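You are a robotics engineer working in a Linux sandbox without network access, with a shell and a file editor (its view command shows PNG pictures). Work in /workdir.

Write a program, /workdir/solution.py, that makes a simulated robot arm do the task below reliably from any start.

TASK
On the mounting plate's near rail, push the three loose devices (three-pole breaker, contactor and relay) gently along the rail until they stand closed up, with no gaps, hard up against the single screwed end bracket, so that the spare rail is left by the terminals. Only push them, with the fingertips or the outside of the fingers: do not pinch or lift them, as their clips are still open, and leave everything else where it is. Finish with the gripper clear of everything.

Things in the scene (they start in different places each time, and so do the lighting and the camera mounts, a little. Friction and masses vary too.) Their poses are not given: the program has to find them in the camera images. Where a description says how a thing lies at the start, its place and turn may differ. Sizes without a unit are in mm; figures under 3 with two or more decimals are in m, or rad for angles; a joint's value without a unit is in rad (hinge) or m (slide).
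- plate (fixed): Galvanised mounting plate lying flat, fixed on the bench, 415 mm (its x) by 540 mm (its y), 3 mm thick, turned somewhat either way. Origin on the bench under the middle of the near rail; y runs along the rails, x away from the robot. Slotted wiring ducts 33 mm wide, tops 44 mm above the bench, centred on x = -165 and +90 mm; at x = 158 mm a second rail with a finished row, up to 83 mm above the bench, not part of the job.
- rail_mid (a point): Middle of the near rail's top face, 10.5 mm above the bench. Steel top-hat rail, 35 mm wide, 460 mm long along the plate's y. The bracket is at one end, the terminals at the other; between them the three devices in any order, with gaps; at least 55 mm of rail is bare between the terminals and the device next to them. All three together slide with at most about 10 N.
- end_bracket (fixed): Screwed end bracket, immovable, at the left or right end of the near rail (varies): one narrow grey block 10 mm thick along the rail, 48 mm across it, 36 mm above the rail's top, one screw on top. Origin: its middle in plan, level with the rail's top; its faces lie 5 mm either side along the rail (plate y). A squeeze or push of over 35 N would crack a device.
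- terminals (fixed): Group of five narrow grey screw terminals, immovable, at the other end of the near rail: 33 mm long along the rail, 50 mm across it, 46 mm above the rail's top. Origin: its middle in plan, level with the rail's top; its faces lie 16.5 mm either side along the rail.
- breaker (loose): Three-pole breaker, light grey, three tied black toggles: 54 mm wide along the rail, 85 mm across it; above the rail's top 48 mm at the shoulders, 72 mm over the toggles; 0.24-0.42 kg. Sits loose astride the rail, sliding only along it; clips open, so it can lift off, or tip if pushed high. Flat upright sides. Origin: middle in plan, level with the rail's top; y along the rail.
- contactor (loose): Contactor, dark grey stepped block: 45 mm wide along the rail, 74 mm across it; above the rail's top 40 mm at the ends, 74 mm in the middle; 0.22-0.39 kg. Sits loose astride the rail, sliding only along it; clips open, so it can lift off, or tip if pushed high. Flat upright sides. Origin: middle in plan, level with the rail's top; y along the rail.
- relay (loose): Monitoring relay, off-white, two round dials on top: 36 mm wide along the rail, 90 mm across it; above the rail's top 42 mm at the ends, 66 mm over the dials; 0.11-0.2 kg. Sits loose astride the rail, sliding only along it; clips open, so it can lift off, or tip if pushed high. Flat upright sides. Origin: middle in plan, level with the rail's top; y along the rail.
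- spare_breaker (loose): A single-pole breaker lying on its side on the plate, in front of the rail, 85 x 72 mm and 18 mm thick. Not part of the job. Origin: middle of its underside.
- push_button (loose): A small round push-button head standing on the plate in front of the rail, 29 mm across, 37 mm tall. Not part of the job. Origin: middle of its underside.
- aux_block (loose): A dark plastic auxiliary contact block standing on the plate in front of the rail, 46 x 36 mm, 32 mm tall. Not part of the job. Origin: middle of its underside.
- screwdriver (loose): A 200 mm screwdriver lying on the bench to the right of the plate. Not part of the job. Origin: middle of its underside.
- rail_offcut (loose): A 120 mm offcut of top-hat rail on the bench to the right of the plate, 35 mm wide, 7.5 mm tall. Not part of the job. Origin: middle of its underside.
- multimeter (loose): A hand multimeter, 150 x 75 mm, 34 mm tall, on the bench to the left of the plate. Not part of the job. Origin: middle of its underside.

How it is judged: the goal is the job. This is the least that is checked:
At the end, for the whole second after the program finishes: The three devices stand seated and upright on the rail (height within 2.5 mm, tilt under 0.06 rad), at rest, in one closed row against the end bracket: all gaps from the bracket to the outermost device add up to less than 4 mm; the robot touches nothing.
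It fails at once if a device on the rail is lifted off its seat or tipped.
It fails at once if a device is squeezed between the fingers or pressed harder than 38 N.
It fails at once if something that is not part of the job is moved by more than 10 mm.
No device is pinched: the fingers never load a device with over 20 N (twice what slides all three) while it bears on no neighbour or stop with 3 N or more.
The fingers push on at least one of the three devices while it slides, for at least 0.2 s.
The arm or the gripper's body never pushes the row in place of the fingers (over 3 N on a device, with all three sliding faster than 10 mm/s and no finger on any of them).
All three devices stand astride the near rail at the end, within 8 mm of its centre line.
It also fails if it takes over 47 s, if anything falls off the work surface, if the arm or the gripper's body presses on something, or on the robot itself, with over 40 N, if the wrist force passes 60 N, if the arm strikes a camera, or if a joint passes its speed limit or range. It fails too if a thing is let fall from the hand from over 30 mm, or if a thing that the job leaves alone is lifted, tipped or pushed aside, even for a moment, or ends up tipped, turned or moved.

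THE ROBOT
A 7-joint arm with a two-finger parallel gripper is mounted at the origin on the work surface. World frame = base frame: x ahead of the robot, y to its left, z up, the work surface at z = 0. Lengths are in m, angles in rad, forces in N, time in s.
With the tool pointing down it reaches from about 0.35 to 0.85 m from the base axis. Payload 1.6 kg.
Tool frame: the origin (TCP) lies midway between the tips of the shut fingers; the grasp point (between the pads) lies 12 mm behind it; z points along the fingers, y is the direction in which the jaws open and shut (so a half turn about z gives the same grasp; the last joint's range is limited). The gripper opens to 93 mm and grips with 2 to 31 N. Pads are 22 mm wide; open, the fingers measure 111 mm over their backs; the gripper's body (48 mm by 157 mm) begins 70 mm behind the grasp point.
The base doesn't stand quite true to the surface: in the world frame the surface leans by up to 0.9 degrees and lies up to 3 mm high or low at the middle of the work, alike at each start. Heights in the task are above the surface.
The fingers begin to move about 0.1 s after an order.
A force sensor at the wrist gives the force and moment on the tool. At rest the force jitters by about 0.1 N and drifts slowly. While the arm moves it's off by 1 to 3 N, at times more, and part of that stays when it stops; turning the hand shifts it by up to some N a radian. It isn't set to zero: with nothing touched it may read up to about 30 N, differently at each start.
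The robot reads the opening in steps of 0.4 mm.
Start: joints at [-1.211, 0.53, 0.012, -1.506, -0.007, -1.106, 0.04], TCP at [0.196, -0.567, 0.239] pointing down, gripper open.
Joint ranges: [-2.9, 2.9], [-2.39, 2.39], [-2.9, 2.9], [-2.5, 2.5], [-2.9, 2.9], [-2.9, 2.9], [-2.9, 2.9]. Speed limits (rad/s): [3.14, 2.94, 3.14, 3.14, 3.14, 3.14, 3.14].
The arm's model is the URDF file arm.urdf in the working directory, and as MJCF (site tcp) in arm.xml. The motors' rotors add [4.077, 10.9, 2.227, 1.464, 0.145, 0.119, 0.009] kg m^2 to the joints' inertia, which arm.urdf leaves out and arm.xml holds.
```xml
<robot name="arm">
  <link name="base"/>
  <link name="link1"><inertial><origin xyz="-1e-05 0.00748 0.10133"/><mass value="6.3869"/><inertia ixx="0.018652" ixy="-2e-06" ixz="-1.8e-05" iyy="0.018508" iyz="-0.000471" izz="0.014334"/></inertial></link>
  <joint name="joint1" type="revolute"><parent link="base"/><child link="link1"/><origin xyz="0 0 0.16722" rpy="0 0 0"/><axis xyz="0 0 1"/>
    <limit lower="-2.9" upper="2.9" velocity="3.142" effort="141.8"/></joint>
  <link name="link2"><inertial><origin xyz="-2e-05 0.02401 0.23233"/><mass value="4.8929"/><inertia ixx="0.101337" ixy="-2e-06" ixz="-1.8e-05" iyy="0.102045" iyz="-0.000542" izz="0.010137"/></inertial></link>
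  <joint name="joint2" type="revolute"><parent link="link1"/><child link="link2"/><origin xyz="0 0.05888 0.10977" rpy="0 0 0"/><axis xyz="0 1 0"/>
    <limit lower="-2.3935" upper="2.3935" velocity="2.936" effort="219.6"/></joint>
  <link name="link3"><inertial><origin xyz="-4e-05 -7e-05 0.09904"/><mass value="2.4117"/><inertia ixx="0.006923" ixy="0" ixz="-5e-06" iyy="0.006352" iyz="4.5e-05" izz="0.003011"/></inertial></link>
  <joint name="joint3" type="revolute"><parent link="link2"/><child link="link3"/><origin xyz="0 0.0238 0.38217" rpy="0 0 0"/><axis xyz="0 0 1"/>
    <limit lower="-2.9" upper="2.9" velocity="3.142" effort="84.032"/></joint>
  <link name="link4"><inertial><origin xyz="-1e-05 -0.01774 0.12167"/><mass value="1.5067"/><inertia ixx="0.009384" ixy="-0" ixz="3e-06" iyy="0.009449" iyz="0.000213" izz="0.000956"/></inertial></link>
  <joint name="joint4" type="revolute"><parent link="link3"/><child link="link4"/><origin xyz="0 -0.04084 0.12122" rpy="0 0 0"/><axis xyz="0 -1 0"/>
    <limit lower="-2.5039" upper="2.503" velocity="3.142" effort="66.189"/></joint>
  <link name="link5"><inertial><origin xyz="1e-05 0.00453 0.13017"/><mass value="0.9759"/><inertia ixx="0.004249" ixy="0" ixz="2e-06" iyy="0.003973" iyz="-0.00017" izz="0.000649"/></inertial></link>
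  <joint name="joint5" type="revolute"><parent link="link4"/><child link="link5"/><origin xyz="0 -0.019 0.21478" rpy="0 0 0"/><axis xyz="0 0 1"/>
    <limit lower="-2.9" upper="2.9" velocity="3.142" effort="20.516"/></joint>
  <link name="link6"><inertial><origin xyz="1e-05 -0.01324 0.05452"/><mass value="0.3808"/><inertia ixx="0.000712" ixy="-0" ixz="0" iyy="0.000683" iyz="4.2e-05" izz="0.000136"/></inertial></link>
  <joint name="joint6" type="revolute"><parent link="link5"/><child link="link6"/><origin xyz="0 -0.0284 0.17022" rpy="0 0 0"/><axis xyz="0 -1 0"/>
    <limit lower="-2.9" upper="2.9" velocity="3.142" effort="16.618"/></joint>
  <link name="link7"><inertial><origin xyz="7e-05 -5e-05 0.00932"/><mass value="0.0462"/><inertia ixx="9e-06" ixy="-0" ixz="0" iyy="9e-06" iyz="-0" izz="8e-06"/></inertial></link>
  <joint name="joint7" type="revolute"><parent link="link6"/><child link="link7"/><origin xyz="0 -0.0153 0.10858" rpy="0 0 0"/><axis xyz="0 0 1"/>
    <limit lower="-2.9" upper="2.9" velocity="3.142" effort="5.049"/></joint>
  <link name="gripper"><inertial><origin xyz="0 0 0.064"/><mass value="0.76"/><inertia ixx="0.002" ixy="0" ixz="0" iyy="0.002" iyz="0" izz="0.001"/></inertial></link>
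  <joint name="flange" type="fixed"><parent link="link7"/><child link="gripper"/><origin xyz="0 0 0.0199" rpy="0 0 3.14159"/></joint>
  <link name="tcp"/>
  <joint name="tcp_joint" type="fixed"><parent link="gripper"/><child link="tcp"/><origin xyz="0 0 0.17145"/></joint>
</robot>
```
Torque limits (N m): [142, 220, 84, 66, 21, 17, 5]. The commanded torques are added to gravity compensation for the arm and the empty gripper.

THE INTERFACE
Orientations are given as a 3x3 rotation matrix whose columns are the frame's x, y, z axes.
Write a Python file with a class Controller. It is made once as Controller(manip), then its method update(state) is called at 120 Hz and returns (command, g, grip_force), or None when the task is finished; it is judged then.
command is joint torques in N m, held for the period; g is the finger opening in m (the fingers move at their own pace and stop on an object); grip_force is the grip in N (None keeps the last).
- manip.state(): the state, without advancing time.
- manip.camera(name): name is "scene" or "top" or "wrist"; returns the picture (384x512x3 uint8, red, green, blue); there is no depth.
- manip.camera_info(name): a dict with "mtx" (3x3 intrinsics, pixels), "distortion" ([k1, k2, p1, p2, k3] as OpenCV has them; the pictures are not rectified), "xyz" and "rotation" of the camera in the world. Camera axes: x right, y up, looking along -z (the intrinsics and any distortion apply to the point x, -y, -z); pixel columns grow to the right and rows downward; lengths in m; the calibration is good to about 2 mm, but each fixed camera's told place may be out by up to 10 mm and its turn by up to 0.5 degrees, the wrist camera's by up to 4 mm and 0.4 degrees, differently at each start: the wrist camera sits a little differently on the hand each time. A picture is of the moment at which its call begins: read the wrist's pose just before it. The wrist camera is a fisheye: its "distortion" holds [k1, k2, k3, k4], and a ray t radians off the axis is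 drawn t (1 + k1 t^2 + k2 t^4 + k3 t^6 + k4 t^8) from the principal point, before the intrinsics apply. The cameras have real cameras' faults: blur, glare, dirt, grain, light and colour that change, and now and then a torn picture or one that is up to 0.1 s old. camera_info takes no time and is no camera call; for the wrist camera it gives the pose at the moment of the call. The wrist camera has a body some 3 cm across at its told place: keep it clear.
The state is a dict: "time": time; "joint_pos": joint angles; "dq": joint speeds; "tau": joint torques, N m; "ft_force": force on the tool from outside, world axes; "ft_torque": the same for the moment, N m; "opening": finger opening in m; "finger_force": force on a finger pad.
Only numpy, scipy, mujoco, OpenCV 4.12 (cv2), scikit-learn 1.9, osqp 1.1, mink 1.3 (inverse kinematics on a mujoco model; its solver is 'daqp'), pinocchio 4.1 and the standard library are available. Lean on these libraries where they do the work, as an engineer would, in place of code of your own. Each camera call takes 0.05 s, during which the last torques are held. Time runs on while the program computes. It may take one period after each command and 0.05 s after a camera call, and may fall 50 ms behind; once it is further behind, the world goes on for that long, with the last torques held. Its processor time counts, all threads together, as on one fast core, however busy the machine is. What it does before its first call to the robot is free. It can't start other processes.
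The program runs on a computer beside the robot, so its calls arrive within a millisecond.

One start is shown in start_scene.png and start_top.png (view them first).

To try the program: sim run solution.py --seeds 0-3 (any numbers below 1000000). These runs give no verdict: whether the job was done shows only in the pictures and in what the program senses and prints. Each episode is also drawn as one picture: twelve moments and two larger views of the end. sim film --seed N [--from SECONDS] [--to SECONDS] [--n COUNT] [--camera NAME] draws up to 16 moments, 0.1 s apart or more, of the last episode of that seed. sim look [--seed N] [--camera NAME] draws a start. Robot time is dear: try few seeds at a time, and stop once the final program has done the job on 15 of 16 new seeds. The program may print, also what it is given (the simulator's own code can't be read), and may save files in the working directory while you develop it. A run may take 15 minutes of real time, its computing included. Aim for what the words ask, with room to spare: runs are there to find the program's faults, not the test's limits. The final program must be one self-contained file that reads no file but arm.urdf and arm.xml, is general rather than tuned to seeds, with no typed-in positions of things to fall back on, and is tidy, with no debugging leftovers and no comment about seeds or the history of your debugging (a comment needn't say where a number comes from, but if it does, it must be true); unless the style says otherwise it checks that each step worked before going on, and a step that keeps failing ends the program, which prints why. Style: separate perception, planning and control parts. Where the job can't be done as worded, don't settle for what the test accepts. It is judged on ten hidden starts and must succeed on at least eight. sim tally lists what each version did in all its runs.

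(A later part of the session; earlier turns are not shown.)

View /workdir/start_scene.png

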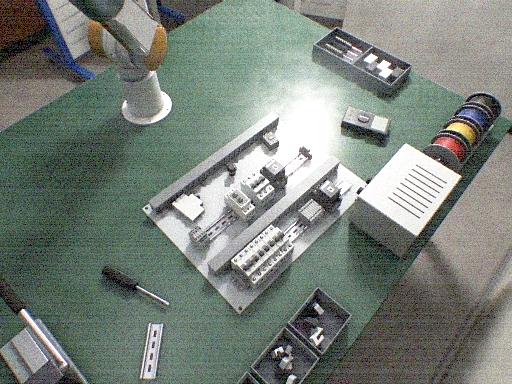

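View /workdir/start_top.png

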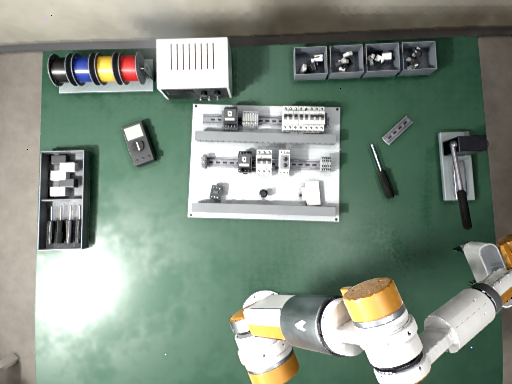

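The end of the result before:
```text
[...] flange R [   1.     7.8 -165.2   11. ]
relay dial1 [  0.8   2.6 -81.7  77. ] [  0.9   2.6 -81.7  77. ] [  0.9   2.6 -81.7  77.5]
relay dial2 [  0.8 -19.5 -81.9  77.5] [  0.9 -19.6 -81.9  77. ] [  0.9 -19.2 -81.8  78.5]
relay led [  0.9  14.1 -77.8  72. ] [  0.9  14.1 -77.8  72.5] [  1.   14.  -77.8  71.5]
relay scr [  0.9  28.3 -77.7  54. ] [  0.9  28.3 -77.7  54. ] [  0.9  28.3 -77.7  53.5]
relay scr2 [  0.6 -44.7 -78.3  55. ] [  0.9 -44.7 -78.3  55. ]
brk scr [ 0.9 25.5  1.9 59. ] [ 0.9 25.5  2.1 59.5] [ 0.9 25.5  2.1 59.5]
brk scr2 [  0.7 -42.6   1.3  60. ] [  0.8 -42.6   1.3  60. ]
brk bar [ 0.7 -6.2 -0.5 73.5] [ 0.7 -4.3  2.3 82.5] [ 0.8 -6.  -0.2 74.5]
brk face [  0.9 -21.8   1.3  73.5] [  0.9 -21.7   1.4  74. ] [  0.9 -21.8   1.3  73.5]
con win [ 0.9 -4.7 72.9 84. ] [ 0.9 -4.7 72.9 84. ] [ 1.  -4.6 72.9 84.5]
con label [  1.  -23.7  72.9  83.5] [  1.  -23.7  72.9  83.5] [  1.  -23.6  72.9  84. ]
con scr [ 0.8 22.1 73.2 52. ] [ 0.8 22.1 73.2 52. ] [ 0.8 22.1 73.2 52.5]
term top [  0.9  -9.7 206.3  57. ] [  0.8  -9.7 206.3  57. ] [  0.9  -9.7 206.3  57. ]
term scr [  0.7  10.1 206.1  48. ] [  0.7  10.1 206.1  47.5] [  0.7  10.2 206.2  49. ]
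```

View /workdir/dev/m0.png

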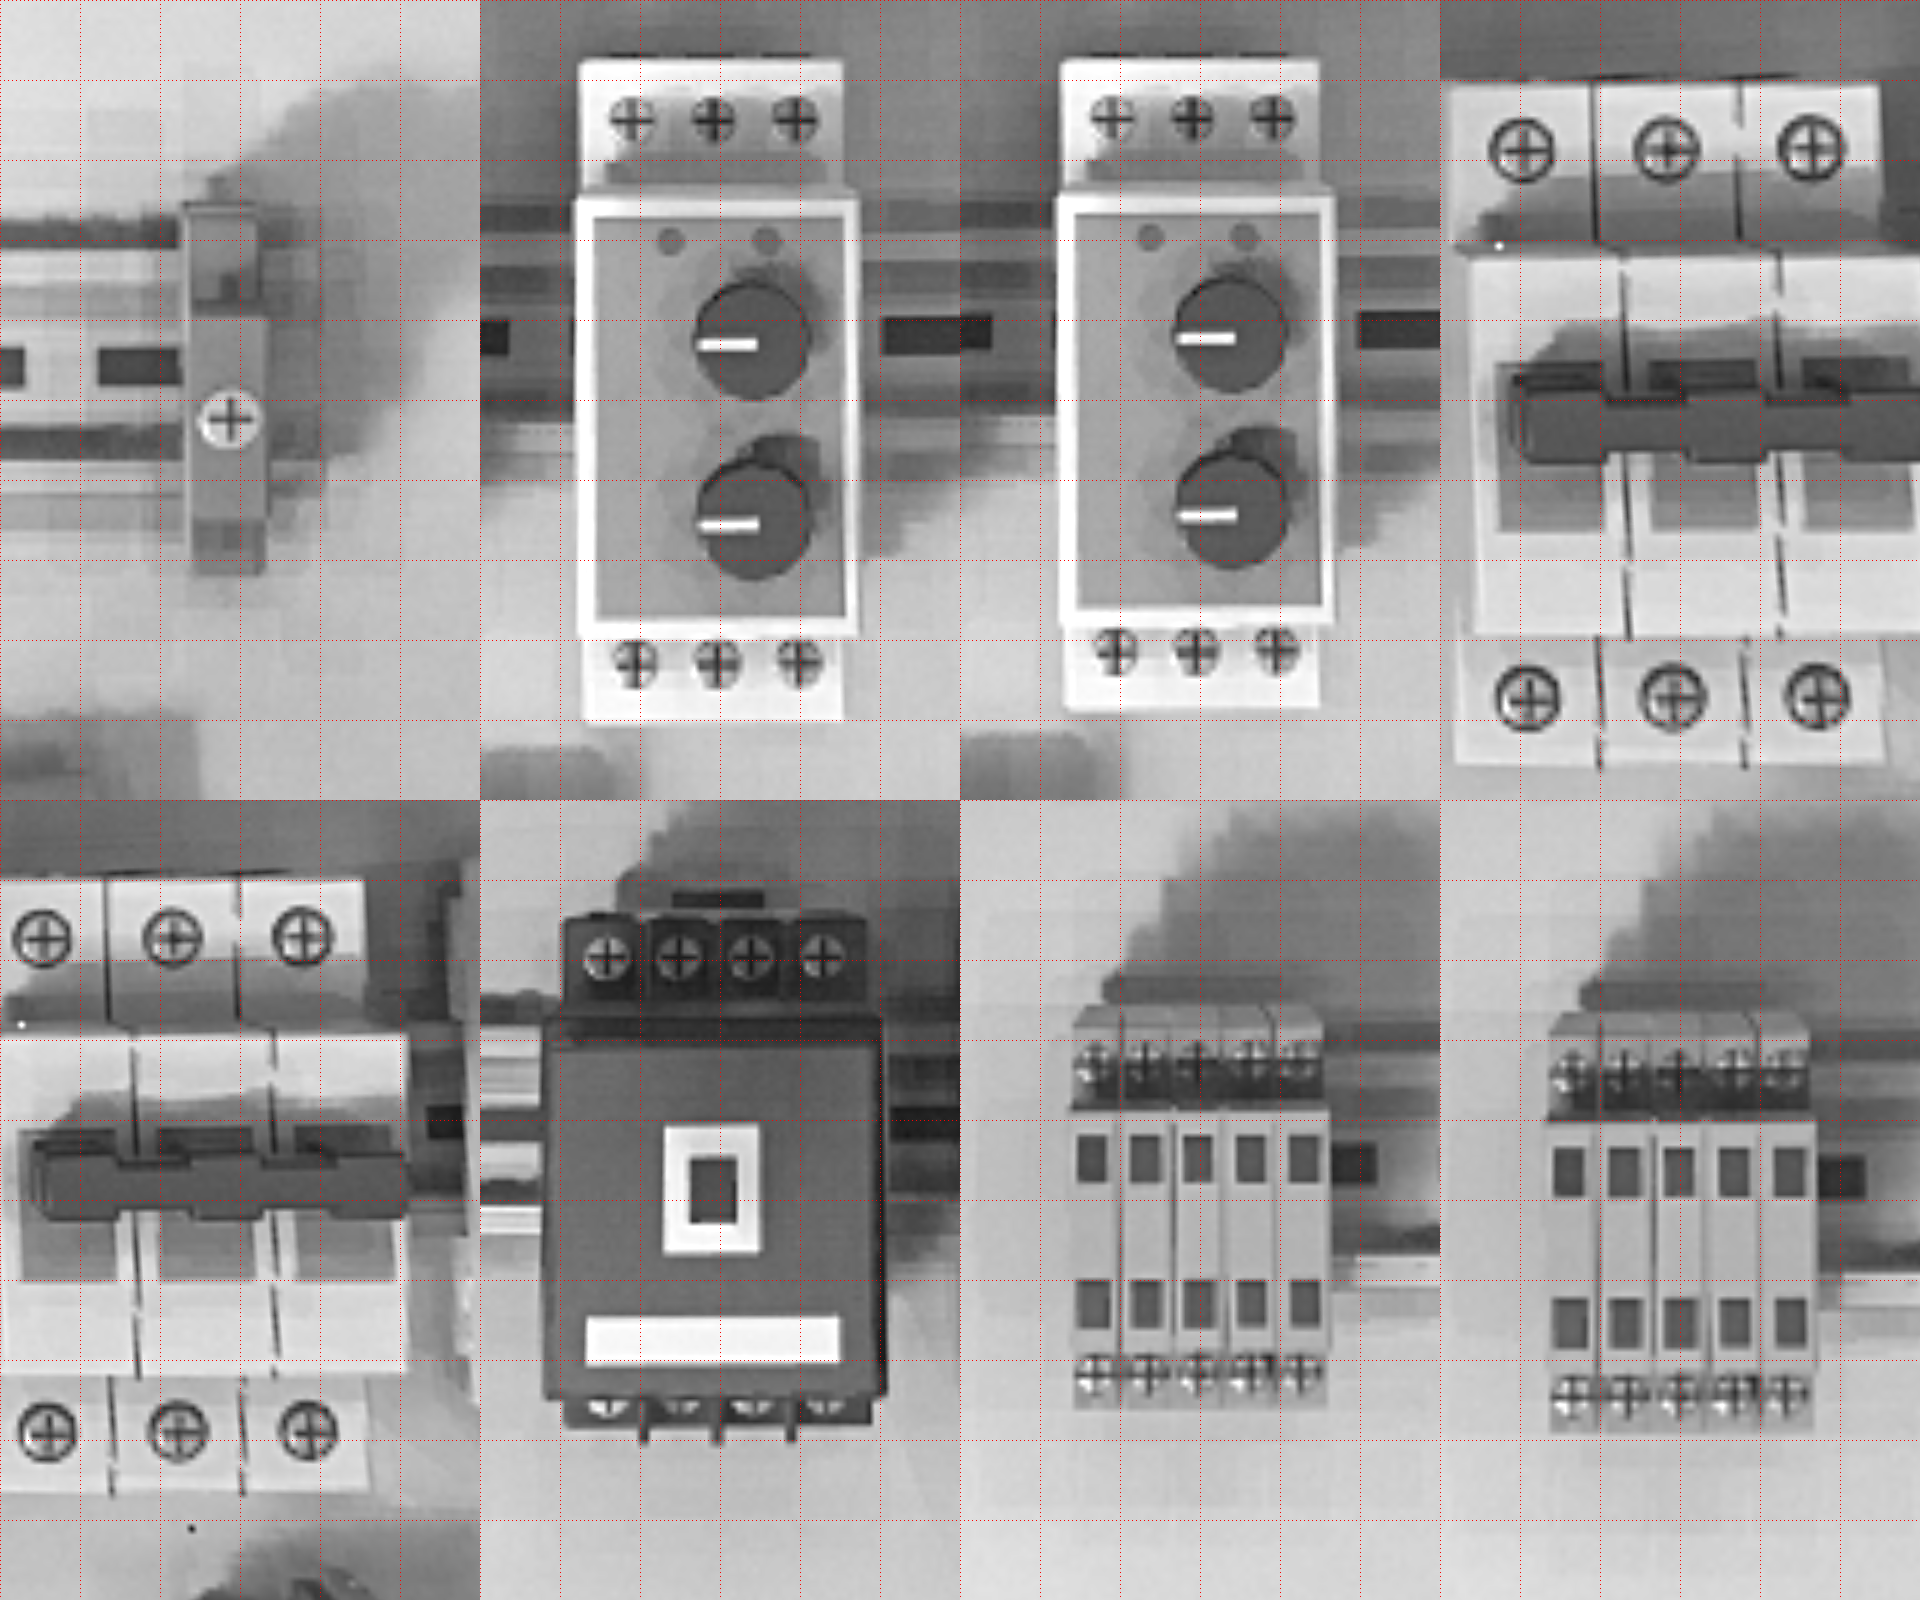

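```bash
cd /workdir; cat > solution.py <<'E'
"""Close up three loose rail devices against the end bracket with one low, gentle push.

Perception  The fixed cameras give the plate's rough pose. Wrist pictures taken along the
            rail give the rail's line and every part on it, from the markings on their tops.
Planning    The shut fingers go down on the bare rail by the terminals, leaning so that only
            the back of one fingertip meets the outermost device, just above the rail.
Control     A joint servo follows the tool path. The wrist force guards each move, finds
            the rail's height and limits the push.

Units are m, rad, N and s, except that the markings are drawn in mm. "Plate coordinates" are
those of the plate's rough pose: x across the rail, y along it, z up.
"""
from dataclasses import dataclass, replace

import cv2
import mink
import mujoco
import numpy as np
from scipy.optimize import least_squares
from scipy.spatial.transform import Rotation

cv2.setNumThreads(1)

PLATE_SIZE = (0.415, 0.540)
PLATE_TOP = 0.003
RAIL_TOP = 0.0105
RAIL_LENGTH = 0.460
WIDTH = {"breaker": 0.054, "contactor": 0.045, "relay": 0.036, "terminals": 0.033, "bracket": 0.010}
DEVICES = ("breaker", "contactor", "relay")
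UP = np.array([0.0, 0.0, 1.0])


class StepFailed(Exception):
    """A step did not work; the message says why."""


# ======================================================================================
# Perception
# ======================================================================================

class View:
    """One picture, with the calibration and pose of the camera that took it."""

    def __init__(self, info, image):
        self.image = image.astype(np.float32)
        self.mtx = np.asarray(info["mtx"], float)
        self.distortion = np.asarray(info["distortion"], float)
        self.xyz = np.asarray(info["xyz"], float)
        self.axes = np.asarray(info["rotation"], float) * [1, -1, -1]  # OpenCV's camera axes

    def project(self, points, turn=(0, 0, 0)):
        """Pixels of world points; `turn` is a small correction of the camera's orientation."""
        local = ((points - self.xyz) @ self.axes).reshape(-1, 1, 3)
        lens = cv2.fisheye if len(self.distortion) == 4 else cv2
        pixels, _ = lens.projectPoints(local, np.array(turn, float), np.zeros(3),
                                       self.mtx, self.distortion)
        return pixels.reshape(*points.shape[:-1], 2)

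    def rectify(self, channel, frame, height, shape, cell):
        """Redraw `channel` on a level grid centred on `frame`; also say which cells were seen."""
        stride = 8  # the lens is smooth: project every eighth cell and interpolate between
        xs, ys = [(np.arange(0, n + stride, stride) - (n - 1) / 2) * cell for n in shape]
        grid = np.stack(np.broadcast_arrays(xs[:, None], ys, height), axis=-1)
        sparse = self.project(frame.to_world(grid)).astype(np.float32)
        pixels = cv2.warpAffine(sparse, stride * np.eye(2, 3), shape[::-1])
        seen = cv2.inRange(pixels, (0, 0), channel.shape[::-1]) > 0
        return cv2.remap(channel, pixels, None, cv2.INTER_LINEAR,
                         borderMode=cv2.BORDER_REPLICATE), seen


@dataclass(frozen=True)
class Frame:
    origin: np.ndarray
    axes: np.ndarray

    def to_world(self, points):
        return np.asarray(points) @ self.axes.T + self.origin

    def to_local(self, points):
        return (points - self.origin) @ self.axes


def outline_score(plan, half_x, half_y):
    """How well a plate-sized rectangle centred on each cell is lighter than its surroundings."""
    def edges(dx, dy, half_length):
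        slope = cv2.blur(cv2.Sobel(plan, -1, dy, dx), (1 + 4 * dx, 1 + 4 * dy)) / 8
        side = (1 + 2 * half_length * dx, 1 + 2 * half_length * dy)
        return cv2.blur(slope / (np.abs(slope) + 0.04), side)

    across, along = edges(1, 0, half_y), edges(0, 1, half_x)
    score = (np.roll(across, half_x, 0) - np.roll(across, -half_x, 0)
             + np.roll(along, half_y, 1) - np.roll(along, -half_y, 1)) / 4
    score = cv2.blur(cv2.dilate(score, np.ones((5, 5))), (5, 5))  # the cameras disagree a little
    return score[half_x:-half_x, half_y:-half_y]


def locate_plate(views):
    """Rough pose of the plate's middle, from a search for its outline over the arm's reach."""
    cell, shape, mid_reach = 0.004, (261, 321), np.array([0.6, 0.0, 0.0])
    half = [round(side / 2 / cell) for side in PLATE_SIZE]
    # Large where the picture is bright and not green, as the plate is against the bench.
    greys = [np.log(cv2.GaussianBlur(view.image, (0, 0), 0.8) + 12) @ np.float32([1.5, -1.5, 0.5])
             for view in views]
    candidates = []
    for yaw in np.radians(np.arange(-25, 26)):
        frame = Frame(mid_reach, Rotation.from_euler("z", yaw).as_matrix())
        score = np.mean([outline_score(view.rectify(grey, frame, PLATE_TOP, shape, cell)[0], *half)
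                         for view, grey in zip(views, greys)], axis=0)
        middle = frame.to_world([*cell_offset(peak(score), score.shape, cell), 0.0])
        candidates.append((score.max(), Frame(middle, frame.axes)))
    quality, plate = max(candidates, key=lambda candidate: candidate[0])
    if quality < 0.3:
        raise StepFailed("the plate's outline is not visible to the fixed cameras")
    return plate


def peak(score):
    return np.array(np.unravel_index(score.argmax(), score.shape))


def cell_offset(index, shape, cell):
    """Distance of a grid cell from the middle of its grid."""
    return (index - (np.array(shape) - 1) / 2) * cell


CELL = 0.0007             # grid on which the markings are matched
SEARCH_SHAPE = (91, 761)  # cells searched across and along the rail


def band_pass(image):
    """Keep detail of the markings' size; drop grain, shadows and glare."""
    return cv2.GaussianBlur(image, (0, 0), 0.8) - cv2.GaussianBlur(image, (0, 0), 3.5)


def box(x0, y0, size_x, size_y):
    return lambda x, y: (np.abs(x - x0) <= size_x / 2) & (np.abs(y - y0) <= size_y / 2)


def disc(x0, y0, radius):
    return lambda x, y: np.hypot(x - x0, y - y0) <= radius


def cross(x0, y0, size):
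    return union([box(x0, y0, size, 1), box(x0, y0, 1, size)])


def union(shapes):
    return lambda x, y: np.any([shape(x, y) for shape in shapes], axis=0)


class Marking:
    """A flat pattern `height` mm above the rail, painted as (shape, shade) over mid grey.

    Shapes are in mm from the part's middle; only what lies inside `area` is compared.
    """

    def __init__(self, height, area, paint):
        self.height = height / 1000
        size, fine = 129, 4
        ticks = cell_offset(np.arange(size * fine), size * fine, 1000 * CELL / fine)
        x, y = np.meshgrid(ticks, ticks, indexing="ij")
        drawing = np.full(x.shape, 0.5, np.float32)
        for shape, shade in paint:
            drawing[shape(x, y)] = shade
        drawing, mask = [cv2.resize(np.float32(layer), (size, size), interpolation=cv2.INTER_AREA)
                         for layer in (drawing, area(x, y))]
        reach = np.abs(np.argwhere(mask) - size // 2).max(axis=0)
        crop = tuple(slice(size // 2 - r, size // 2 + r + 1) for r in reach)
        self.mask = mask[crop]
        self.pattern = band_pass(drawing)[crop] * self.mask
        self.pattern /= np.linalg.norm(self.pattern)

    def match(self, view, plate):
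        """Normalised correlation for each place of the part's middle on the search grid."""
        shape = tuple(int(n) for n in np.add(SEARCH_SHAPE, self.mask.shape) - 1)
        grey = cv2.cvtColor(view.image, cv2.COLOR_RGB2GRAY)
        plan, seen = view.rectify(grey, plate, RAIL_TOP + self.height, shape, CELL)
        detail = band_pass(plan) * seen
        energy = cv2.matchTemplate(detail ** 2 + 1, self.mask, cv2.TM_CCORR)
        return cv2.matchTemplate(detail, self.pattern, cv2.TM_CCORR) / np.sqrt(energy)


def draw_markings():
    """What each part looks like from above, with sizes measured in wrist pictures."""
    poles = [(x, y) for x in (-34, 34) for y in (-18, 0, 18)]
    clamps = [(x, y) for x in (-36.5, 36.5) for y in (-11, 0, 11)]
    dials = [(-11, -4), (11, -4)]
    ways = 6.6 * np.arange(-2, 3)
    return {
        "breaker": [
            Marking(48.5, union([box(x, 0, 12, 50) for x in (-34, 34)]), [
                (union([disc(x, y, 4.2) for x, y in poles]), 0.1),
                (union([disc(x, y, 3.2) for x, y in poles]), 0.5),
                (union([cross(x, y, 5.4) for x, y in poles]), 0.1),
                (union([box(0, y, 85, 0.6) for y in (-9, 9)]), 0.1)])],
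        "contactor": [
            Marking(73, box(-2, 0, 38, 38), [
                (union([box(4, 0, 16, 12), box(-15, 0, 6, 32)]), 1.0),
                (box(4, 0, 8, 6), 0.5)])],
        "relay": [
            Marking(66, union([disc(x, y, 9.5) for x, y in dials]), [
                (union([disc(x, y, 7) for x, y in dials]), 0.2),
                (union([box(x, y + 3.3, 1.5, 7) for x, y in dials]), 0.8)]),
            Marking(43, union([box(x, 0, 8, 31) for x in (-36.5, 36.5)]), [
                (union([disc(x, y, 2.9) for x, y in clamps]), 0.4),
                (union([cross(x, y, 5.4) for x, y in clamps]), 0.1)])],
        "terminals": [
            Marking(46, box(0, 0, 28, 33), [
                (union([box(x, y, 6, 3.8) for x in (-9, 9) for y in ways]), 0.1)]),
            Marking(37, union([box(x, 0, 6, 33) for x in (-20, 20)]), [
                (union([disc(x, y, 2.5) for x in (-20, 20) for y in ways]), 0.7),
                (union([cross(x, y, 5.4) for x in (-20, 20) for y in ways]), 0.1)])],
        "bracket": [
            Marking(37, box(0, 0, 16, 8), [(disc(0, 0, 3.7), 0.7), (cross(0, 0, 5.4), 0.1)])],
    }


@dataclass(frozen=True)
class Layout:
    """The centre line of the rail's top, and where the parts stand along it."""
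    plate: Frame
    line: np.ndarray  # plate x and z at y = 0, then their slopes along y
    places: dict      # part name -> plate y of its middle

    def point(self, y, height=0.0, across=0.0):
        x, z = self.line[:2] + self.line[2:] * y
        return self.plate.to_world([x + across, y, z + height])

    @property
    def side(self):
        """+1 if the bracket is at the plate's +y end, else -1."""
        return np.sign(self.places["bracket"])

    def face(self, name, toward_bracket):
        return self.places[name] + self.side * WIDTH[name] / (2 if toward_bracket else -2)

    def order(self):
        """The parts from the bracket's end of the rail to the terminals' end."""
        return sorted(self.places, key=lambda name: -self.side * self.places[name])

    def gaps(self):
        """The bare lengths of rail between neighbours, in the same order."""
        order = self.order()
        return [self.side * (self.face(a, False) - self.face(b, True))
                for a, b in zip(order, order[1:])]

    def slack(self):
        """All gaps from the bracket to the outermost device, added up."""
        return sum(self.gaps()[:len(DEVICES)])


class RailSurvey:
    """Finds the parts with the given markings in wrist pictures taken from several places."""

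    MIN_MATCH = 0.4
    HEIGHT_ERRORS = np.linspace(-0.012, 0.012, 17)

    def __init__(self, plate, markings):
        self.plate = plate
        self.markings = markings
        self.views = []
        self.scores = {name: [] for name in markings}
        self.heights = {name: np.mean([m.height for m in markings[name]]) for name in markings}
        self.x, self.y = np.meshgrid(*[cell_offset(np.arange(n), n, CELL) for n in SEARCH_SHAPE],
                                     indexing="ij")

    def add(self, view):
        self.views.append(view)
        for name, markings in self.markings.items():
            score = np.mean([marking.match(view, self.plate) for marking in markings], axis=0)
            self.scores[name].append(np.maximum(score, 0))

    def layout(self):
        found = {name: self._find(name, True) for name in self.markings if name != "bracket"}
        found["bracket"] = self._find("bracket", self._bracket_area(found))
        layout = self._adjust(found)
        order = layout.order()
        if set(order[1:4]) != set(DEVICES) or order[0] != "bracket" or min(layout.gaps()) < -0.003:
            raise StepFailed("the parts found do not form a row between bracket and terminals")
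        return layout

    def _bracket_area(self, found):
        """One screw is a weak mark: look for it only in line with the row, at the rail's end."""
        x, y, _ = np.transpose(list(found.values()))
        side = -np.sign(found["terminals"][1]) if "terminals" in found else np.sign(y.mean())
        in_line = np.abs(self.x - np.polyval(np.polyfit(y, x, 1), self.y)) < 0.005
        return in_line & (side * self.y > RAIL_LENGTH / 3)

    def _find(self, name, area):
        """Plate x, y and height error at which the views agree best on the part's marking."""
        candidates = []
        for error in self.HEIGHT_ERRORS:
            total = sum(cv2.warpAffine(score, self._parallax(view, name, error), SEARCH_SHAPE[::-1],
                                       flags=cv2.INTER_LINEAR | cv2.WARP_INVERSE_MAP) ** 2
                        for view, score in zip(self.views, self.scores[name])) * area
            candidates.append((total.max(), *cell_offset(peak(total), SEARCH_SHAPE, CELL), error))
        return np.array(max(candidates)[1:])

    def _parallax(self, view, name, error):
        """Affine map from a part's true cell to where `view` sees it if it is `error` higher."""
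        camera = self.plate.to_local(view.xyz)
        distance = camera[2] - RAIL_TOP - self.heights[name]
        scale = distance / (distance - error)
        return np.column_stack([scale * np.eye(2), (1 - scale) * self._column_row(camera)])

    @staticmethod
    def _column_row(point):
        return (point[:2] / CELL + (np.array(SEARCH_SHAPE) - 1) / 2)[::-1]

    def _sightings(self, name, place):
        """(view, pixel) for each picture that shows the part's marking clearly near `place`."""
        sightings = []
        for view, score in zip(self.views, self.scores[name]):
            centre = np.round(self._parallax(view, name, place[2]) @ [*self._column_row(place), 1])
            window = cv2.resize(cv2.getRectSubPix(score, (7, 7), tuple(centre)), None,
                                fx=5, fy=5, interpolation=cv2.INTER_CUBIC)
            if window.max() > self.MIN_MATCH:
                xy = (cell_offset(centre[::-1], SEARCH_SHAPE, CELL)
                      + cell_offset(peak(window), window.shape, CELL / 5))
                point = self.plate.to_world([*xy, RAIL_TOP + self.heights[name]])
                sightings.append((view, view.project(point)))
        if len(sightings) < 2:
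            raise StepFailed(f"the {name} shows clearly in fewer than two wrist pictures")
        return sightings

    def _adjust(self, found):
        """Fit the rail's line, the parts' places and the camera's turn to all sightings."""
        sightings = [(name, *seen) for name in found for seen in self._sightings(name, found[name])]

        def unpack(values):
            return Layout(self.plate, values[3:7], dict(zip(found, values[7:])))

        def residuals(values):
            layout, turn = unpack(values), values[:3]
            marks = {name: layout.point(layout.places[name], self.heights[name]) for name in found}
            misses = [view.project(marks[name], turn) - pixel for name, view, pixel in sightings]
            return np.concatenate([turn / 0.01, *misses])

        x, y, error = np.transpose(list(found.values()))
        start = [0, 0, 0, x.mean(), RAIL_TOP + np.median(error), 0, 0, *y]
        fit = least_squares(residuals, start, loss="soft_l1", f_scale=0.5, x_scale=1e-3, ftol=1e-4)
        misses = np.linalg.norm(fit.fun[3:].reshape(-1, 2), axis=1)
        agreeing = [sighting[0] for sighting, miss in zip(sightings, misses) if miss < 2.5]
        for name in found:
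            if agreeing.count(name) < 2:
                raise StepFailed(f"the {name} is not seen seated in line with the other parts")
        return unpack(fit.x)


# ======================================================================================
# Planning
# ======================================================================================

HAND_DOWN = np.diag([1.0, -1.0, -1.0])  # in plate axes: fingers down, jaws along the rail
LEAN = np.radians(15)   # fingertips lead, so that the push is low and the knuckles stay clear
FINGER_FRONT = 0.007    # from the TCP to the back of the leading fingertip
FINGER_REAR = 0.022     # from the TCP to the back of the other finger, at the terminals' height
FLANGE = 0.014          # from the rail's centre line to where the fingers feel for its top
CLEAR_HEIGHT = 0.110    # above the rail: the fingertips pass over everything on the plate
PUSH_CLEARANCE = 0.004  # between the fingertips and the rail


def survey_rounds():
    """Camera places (plate coordinates) covering the rail; the second round is a reserve."""
    first = [(0.03 + 0.04 * (i % 2), y, 0.30) for i, y in enumerate(np.linspace(-0.25, 0.25, 6))]
    return [first, [(0.09, y, 0.33) for y in np.linspace(0.2, -0.2, 4)]]


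def inspection_rounds(layout):
    """The same for the closed row, which hides the bracket unless seen from beyond it."""
    def place(x, beyond, z):
        return x, layout.places["bracket"] + layout.side * beyond, z

    return [[place(0.05, -0.10, 0.29), place(0.03, 0.0, 0.29), place(0.06, 0.05, 0.29)],
            [place(0.09, 0.02, 0.31), place(0.02, 0.07, 0.29), place(0.09, -0.05, 0.33)]]


def hand_pose_for(plate, camera_place, camera_in_tool):
    rotation = plate.axes @ HAND_DOWN
    return plate.to_world(camera_place) - rotation @ camera_in_tool, rotation


class PushPlan:
    """Where the fingers go down, and how fast they move from there along the rail."""

    def __init__(self, layout):
        spare = layout.gaps()[-1] - FINGER_FRONT - FINGER_REAR
        if spare < 0.016:
            raise StepFailed("there is no room for the fingers beside the terminals")
        self.to_contact = min(spare / 2, 0.020)
        self.to_stop = self.to_contact + layout.slack()
        outer_face = layout.face(layout.order()[-2], toward_bracket=False)
        y = outer_face - layout.side * (FINGER_FRONT + self.to_contact)
        self.entry = layout.point(y)
        self.flange = layout.point(y, across=FLANGE)
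        ahead = layout.point(y + layout.side) - self.entry
        self.direction = ahead / np.linalg.norm(ahead)
        lean = Rotation.from_euler("x", layout.side * LEAN).as_matrix()
        self.rotation = layout.plate.axes @ lean @ HAND_DOWN

    def speed(self, travel):
        """Slow where the finger meets the first device, slower where the row meets the bracket."""
        return min(np.interp(travel - self.to_contact, [0.005, 0.015], [0.015, 0.030]),
                   np.interp(self.to_stop - travel, [0.008, 0.020], [0.006, 0.030]))


# ======================================================================================
# Control
# ======================================================================================

DT = 1 / 120
OPEN, SHUT, GRIP_FORCE = 0.093, 0.0, 25.0
TOUCH_FORCE = 3.0    # the fingertips have met the rail
PRESS_FORCE = 15.0   # more than slides the whole row, far less than harms a device
OVERTRAVEL = 0.020   # how far past the expected stop the push may go


class Arm:
    """Servo to a tool target. Motions are generators that advance the target once a period."""

    BANDWIDTH = 25.0
    WRIST_BOOST = np.diag([0, 0, 0, 0, 0.08, 0.08, 0.008])  # extra gain against wrist friction
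    INTEGRAL_RATE = 5.0
    INTEGRAL_LIMIT = np.array([20.0, 20.0, 15.0, 15.0, 7.0, 7.0, 0.7])

    def __init__(self, state):
        self.model = mujoco.MjModel.from_xml_path("arm.xml")
        self.model.opt.gravity[:] = 0  # the robot compensates gravity itself
        self.data = mujoco.MjData(self.model)
        self.reference = mink.Configuration(self.model, np.array(state["joint_pos"]))
        self.tool_task = mink.FrameTask("tcp", "site", position_cost=1.0, orientation_cost=0.5)
        self.elbow_task = mink.PostureTask(self.model, [0, 0, 2e-3, 0, 0, 0, 0], gain=0.02)
        self.elbow_task.set_target(np.zeros(7))
        self.limits = [mink.ConfigurationLimit(self.model, min_distance_from_limits=0.08),
                       mink.VelocityLimit(self.model, {f"joint{i}": 2.0 for i in range(1, 8)})]
        self.velocity = np.zeros(7)
        self.integral = np.zeros(7)
        self.opening = OPEN
        self.reading = np.array(state["ft_force"])
        self.zero = self.reading
        self.sense(state)
        self.target, self.target_rotation = self.position, self.rotation

    def sense(self, state):
        self.time = state["time"]
        self.measured_opening = state["opening"]
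        self.data.qpos[:], self.data.qvel[:] = state["joint_pos"], state["dq"]
        mujoco.mj_forward(self.model, self.data)
        self.position = self.data.site("tcp").xpos.copy()
        self.rotation = self.data.site("tcp").xmat.reshape(3, 3).copy()
        self.reading = self.reading + 0.25 * (state["ft_force"] - self.reading)
        self.force = self.reading - self.zero

    def torque(self):
        self.tool_task.set_target(mink.SE3.from_rotation_and_translation(
            mink.SO3.from_matrix(self.target_rotation), self.target))
        error = self.reference.q - self.data.qpos
        velocity = mink.solve_ik(self.reference, [self.tool_task, self.elbow_task], DT, "daqp",
                                 damping=1e-6, limits=self.limits)
        self.reference.integrate_inplace(velocity, DT)
        acceleration = np.clip((velocity - self.velocity) / DT, -6, 6)
        self.velocity = velocity

        inertia = np.zeros((7, 7))
        mujoco.mj_fullM(self.model, self.data, inertia)
        gain = (inertia + self.WRIST_BOOST) * self.BANDWIDTH
        spring = gain @ error * self.BANDWIDTH
        damper = gain @ (velocity - self.data.qvel) * 1.6
        self.integral = np.clip(self.integral + self.INTEGRAL_RATE * DT * spring,
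                                -self.INTEGRAL_LIMIT, self.INTEGRAL_LIMIT)
        return inertia @ acceleration + self.data.qfrc_bias + spring + damper + self.integral

    def wait(self, duration):
        for _ in range(round(duration / DT)):
            yield

    def settle(self):
        """Come to rest, touching nothing, and zero the force sensor."""
        yield from self.wait(0.2)
        self.zero, self.force = self.reading, np.zeros(3)
        if np.linalg.norm(self.position - self.target) > 0.005:
            raise StepFailed("the arm did not reach its target")

    def move(self, goal, rotation=None, speed=0.25, force_limit=12.0):
        """Smooth straight move at a mean `speed`, stopped by any force above `force_limit`."""
        start, start_rotation = self.target, self.target_rotation
        rotation = start_rotation if rotation is None else rotation
        turn = Rotation.from_matrix(rotation @ start_rotation.T).as_rotvec()
        duration = 0.3 + max(np.linalg.norm(goal - start) / speed, np.linalg.norm(turn) / 0.6)
        for u in np.linspace(0, 1, round(duration / DT)):
            if np.linalg.norm(self.force) > force_limit:
                self.target = self.position
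                raise StepFailed("the hand met something unexpected")
            share = u ** 3 * (10 - 15 * u + 6 * u ** 2)
            self.target = start + share * (goal - start)
            self.target_rotation = Rotation.from_rotvec(share * turn).as_matrix() @ start_rotation
            yield

    def touch_down(self, depth, speed=0.007):
        """Creep down by at most `depth` until the fingertips touch; return the TCP's height."""
        for _ in range(round(depth / speed / DT)):
            if self.force[2] > TOUCH_FORCE:
                return self.position[2]
            self.target = self.target - UP * speed * DT
            yield
        raise StepFailed("the fingertips did not find the rail where it was seen")

    def push(self, plan):
        """Advance until the row resists steadily with the pressing force; return the travel."""
        start, travel, speed, held = self.target, 0.0, 0.0, 0.0
        deadline = self.time + 8.0 + plan.to_stop / 0.025
        while held < 0.5:
            resistance = -self.force @ plan.direction
            if np.linalg.norm(self.force) > 1.6 * PRESS_FORCE:
                raise StepFailed("the pushing force rose too high")
            if travel > plan.to_stop + OVERTRAVEL or self.time > deadline:
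                raise StepFailed("the row did not come up against the bracket")
            wanted = plan.speed(travel) * np.clip((PRESS_FORCE - resistance) / 4.0, -1, 1)
            speed = min(wanted, speed + 0.1 * DT)
            travel += speed * DT
            self.target = start + travel * plan.direction
            held = held + DT if resistance > PRESS_FORCE - 1.5 else 0.0
            yield
        return (self.position - start) @ plan.direction


# ======================================================================================
# The job, step by step
# ======================================================================================

ATTEMPTS = 3
LAST_START = 33.0      # a push begun later than this could not be finished in time
CLOSED_SLACK = 0.002   # most that the camera may measure in a row that counts as closed


class Controller:
    def __init__(self, manip):
        self.markings = draw_markings()
        self.manip = manip
        self.arm = Arm(manip.state())
        camera = manip.camera_info("wrist")["xyz"]
        self.camera_in_tool = (camera - self.arm.position) @ self.arm.rotation
        self.steps = self._job()

    def update(self, state):
        self.arm.sense(state)
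        try:
            next(self.steps)
        except StopIteration:
            return None
        except StepFailed as failure:
            print(f"Stopped: {failure}.")
            return None
        return self.arm.torque(), self.arm.opening, GRIP_FORCE

    def _job(self):
        plate = yield from self._find_plate()
        layout = yield from self._survey(plate, self.markings, survey_rounds())
        print(f"Found {', '.join(layout.order())}; {1000 * layout.slack():.0f} mm to close.")
        for _ in range(ATTEMPTS):
            if self.arm.time > LAST_START:
                raise StepFailed("no time is left for another push")
            pressed_home = yield from self._push_row(PushPlan(layout))
            layout = yield from self._inspect(layout)
            print(f"The gaps now measure {1000 * layout.slack():.1f} mm in all.")
            if pressed_home and layout.slack() < CLOSED_SLACK:
                print("Done: the row is closed up against the bracket.")
                return
        raise StepFailed(f"the row is not home after {ATTEMPTS} pushes")

    def _picture(self, camera):
        info = self.manip.camera_info(camera)
        return View(info, self.manip.camera(camera))

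    def _find_plate(self):
        for _ in range(ATTEMPTS):
            try:
                return locate_plate([self._picture("top"), self._picture("scene")])
            except StepFailed as failure:
                print(f"Looking for the plate: {failure}.")
            yield from self.arm.wait(0.3)
        raise StepFailed("the plate was not found")

    def _survey(self, plate, parts, rounds):
        """Add rounds of wrist pictures until they give a consistent layout of `parts`."""
        survey = RailSurvey(plate, {name: self.markings[name] for name in parts})
        self.arm.opening = OPEN  # keeps the fingers out of the middle of the picture
        for camera_places in rounds:
            for place in camera_places:
                yield from self.arm.move(*hand_pose_for(plate, place, self.camera_in_tool))
                yield from self.arm.settle()
                survey.add(self._picture("wrist"))
            try:
                return survey.layout()
            except StepFailed as failure:
                print(f"Looking at the rail: {failure}.")
        raise StepFailed("the parts on the rail could not be measured")

    def _inspect(self, layout):
        """Measure the row again, keeping the rail's line and the terminals from before."""
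        row = yield from self._survey(layout.plate, (*DEVICES, "bracket"), inspection_rounds(layout))
        return replace(layout, places={**layout.places, **row.places})

    def _push_row(self, plan):
        """Go down, push and withdraw; return whether the row was felt to come up hard."""
        arm = self.arm
        arm.opening = SHUT
        yield from arm.move(plan.flange + UP * CLEAR_HEIGHT, plan.rotation)
        try:
            yield from self._lower_fingers(plan)
            travel = yield from arm.push(plan)
            print(f"The row came up hard {1000 * (travel - plan.to_stop):+.1f} mm from the plan.")
            pressed_home = True
        except StepFailed as failure:
            print(f"Pushing: {failure}.")
            pressed_home = False
        yield from self._withdraw(plan)
        return pressed_home

    def _lower_fingers(self, plan):
        """Bring the shut fingertips just above the rail, whose height they find by touch."""
        arm, hover = self.arm, 0.012
        deadline = arm.time + 2.0
        while arm.measured_opening > 0.002:
            if arm.time > deadline:
                raise StepFailed("the fingers did not shut")
            yield
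        yield from arm.settle()
        yield from arm.move(plan.flange + UP * hover, speed=0.07, force_limit=6.0)
        yield from arm.settle()
        touch_height = yield from arm.touch_down(depth=2 * hover)
        for x, y, _ in (plan.flange, plan.entry):
            yield from arm.move(np.array([x, y, touch_height + PUSH_CLEARANCE]),
                                speed=0.06, force_limit=20.0)
        yield from arm.settle()

    def _withdraw(self, plan):
        """Back away along the rail before rising, so that no finger drags a device upward."""
        arm = self.arm
        back = np.clip((arm.target - plan.entry) @ plan.direction, 0.0, 0.015)
        yield from arm.move(arm.target - back * plan.direction, speed=0.02, force_limit=np.inf)
        rise = plan.entry[2] + CLEAR_HEIGHT - arm.target[2]
        yield from arm.move(arm.target + UP * rise, speed=0.15, force_limit=np.inf)
E
cat > dev/t2.py <<'E'
import sys,pickle,time,glob; sys.path.insert(0,'.')
from solution import *
np.set_printoptions(precision=2,suppress=True,linewidth=200)
MK=draw_markings()
for f in glob.glob('data/d_*'):
    D=pickle.load(open(f,'rb')); V=[View(s[2],s[1]) for s in D['shots']]
    t=time.process_time(); pl=locate_plate(V[:2]); print(pl.origin*1e3,np.arctan2(pl.axes[1,0],pl.axes[0,0]),D['coarse'],time.process_time()-t)
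    for sub in (V[2:6],V[6:9],V[2:9]):
        S=RailSurvey(pl,MK); t=time.process_time()
        for v in sub: S.add(v)
        t1=time.process_time()
        try: L=S.layout()
        except StepFailed as e: print(e); continue
        print(t1-t,time.process_time()-t1,L.line*1e3,{k:round(v*1e3,1) for k,v in L.places.items()},np.array(L.gaps())*1e3)
    for n in MK:
        near=abs(S.y-L.places[n])<.004
        print(n,S._find(n,True)*1e3,np.array([(s*near).max() for s in S.scores[n]]),np.array([(s*~near).max() for s in S.scores[n]]))
E
python dev/t2.py
```

```text
[549.94 -26.94   0.  ] -0.1919862177193762 (np.float32(0.59422153), array([ 0.55, -0.03]), np.float64(-0.19198621771937624)) 0.20511445900000003
0.11824677500000003 0.11203761199999995 [-5.3  11.61  1.6  -6.11] {'breaker': np.float64(46.1), 'contactor': np.float64(-20.9), 'relay': np.float64(-97.1), 'terminals': np.float64(-219.7), 'bracket': np.float64(210.5)} [132.41  17.53  35.71  88.06]
the bracket is not seen seated in line with the other parts
0.22711215800000017 0.19228994499999974 [-5.87 11.57  1.82 -6.62] {'breaker': np.float64(46.2), 'contactor': np.float64(-20.9), 'relay': np.float64(-97.2), 'terminals': np.float64(-219.7), 'bracket': np.float64(210.8)} [132.62  17.62  35.73  88.03]
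breaker [-7.  46.9  0. ] [0.17 0.55 0.77 0.68 0.58 0.59 0.23] [0.24 0.42 0.64 0.58 0.46 0.42 0.24]
contactor [ -6.3 -20.3   0. ] [0.46 0.75 0.89 0.21 0.81 0.88 0.37] [0.39 0.35 0.38 0.4  0.42 0.37 0.37]
relay [ -7.  -96.6   1.5] [0.29 0.72 0.65 0.   0.62 0.52 0.43] [0.33 0.37 0.38 0.28 0.31 0.36 0.4 ]
terminals [  -7.  -219.1    3. ] [0.73 0.77 0.   0.   0.   0.66 0.61] [0.63 0.69 0.35 0.34 0.27 0.62 0.55]
bracket [ 29.4 -96.6   7.5] [0.   0.   0.54 0.68 0.44 0.4  0.  ] [0.65 0.68 0.67 0.6  0.58 0.64 0.69]
[532.8   12.52   0.  ] 0.17453292519943292 (np.float32(0.6823468), array([0.54, 0.01]), np.float64(0.17453292519943295)) 0.22092155400000024
0.11743769599999965 0.11410984400000013 [-6.   11.03 -3.83 -2.81] {'breaker': np.float64(-0.4), 'contactor': np.float64(70.9), 'relay': np.float64(-80.2), 'terminals': np.float64(204.1), 'bracket': np.float64(-225.9)} [122.7   34.75  21.85  94.18]
the terminals shows clearly in fewer than two wrist pictures
0.1999649670000001 0.19695351599999977 [-6.31 11.09 -3.87 -3.1 ] {'breaker': np.float64(-0.4), 'contactor': np.float64(71.0), 'relay': np.float64(-80.1), 'terminals': np.float64(204.1), 'bracket': np.float64(-225.9)} [122.77  34.77  21.83  94.12]
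breaker [-7.  0.  0.] [0.59 0.78 0.77 0.65 0.63 0.65 0.57] [0.47 0.65 0.63 0.5  0.49 0.52 0.44]
contactor [-7.  71.4  0. ] [0.   0.95 0.96 0.94 0.95 0.92 0.86] [0.33 0.42 0.43 0.45 0.46 0.44 0.41]
relay [ -7.  -80.5   0. ] [0.47 0.73 0.67 0.   0.56 0.41 0.3 ] [0.33 0.34 0.35 0.31 0.34 0.34 0.39]
terminals [ -8.4 204.4   0. ] [0.   0.01 0.6  0.64 0.45 0.36 0.  ] [0.31 0.32 0.51 0.61 0.41 0.36 0.26]
bracket [  -6.3 -226.1    0. ] [0.79 0.61 0.   0.   0.   0.43 0.69] [0.53 0.49 0.46 0.45 0.49 0.45 0.51]
```

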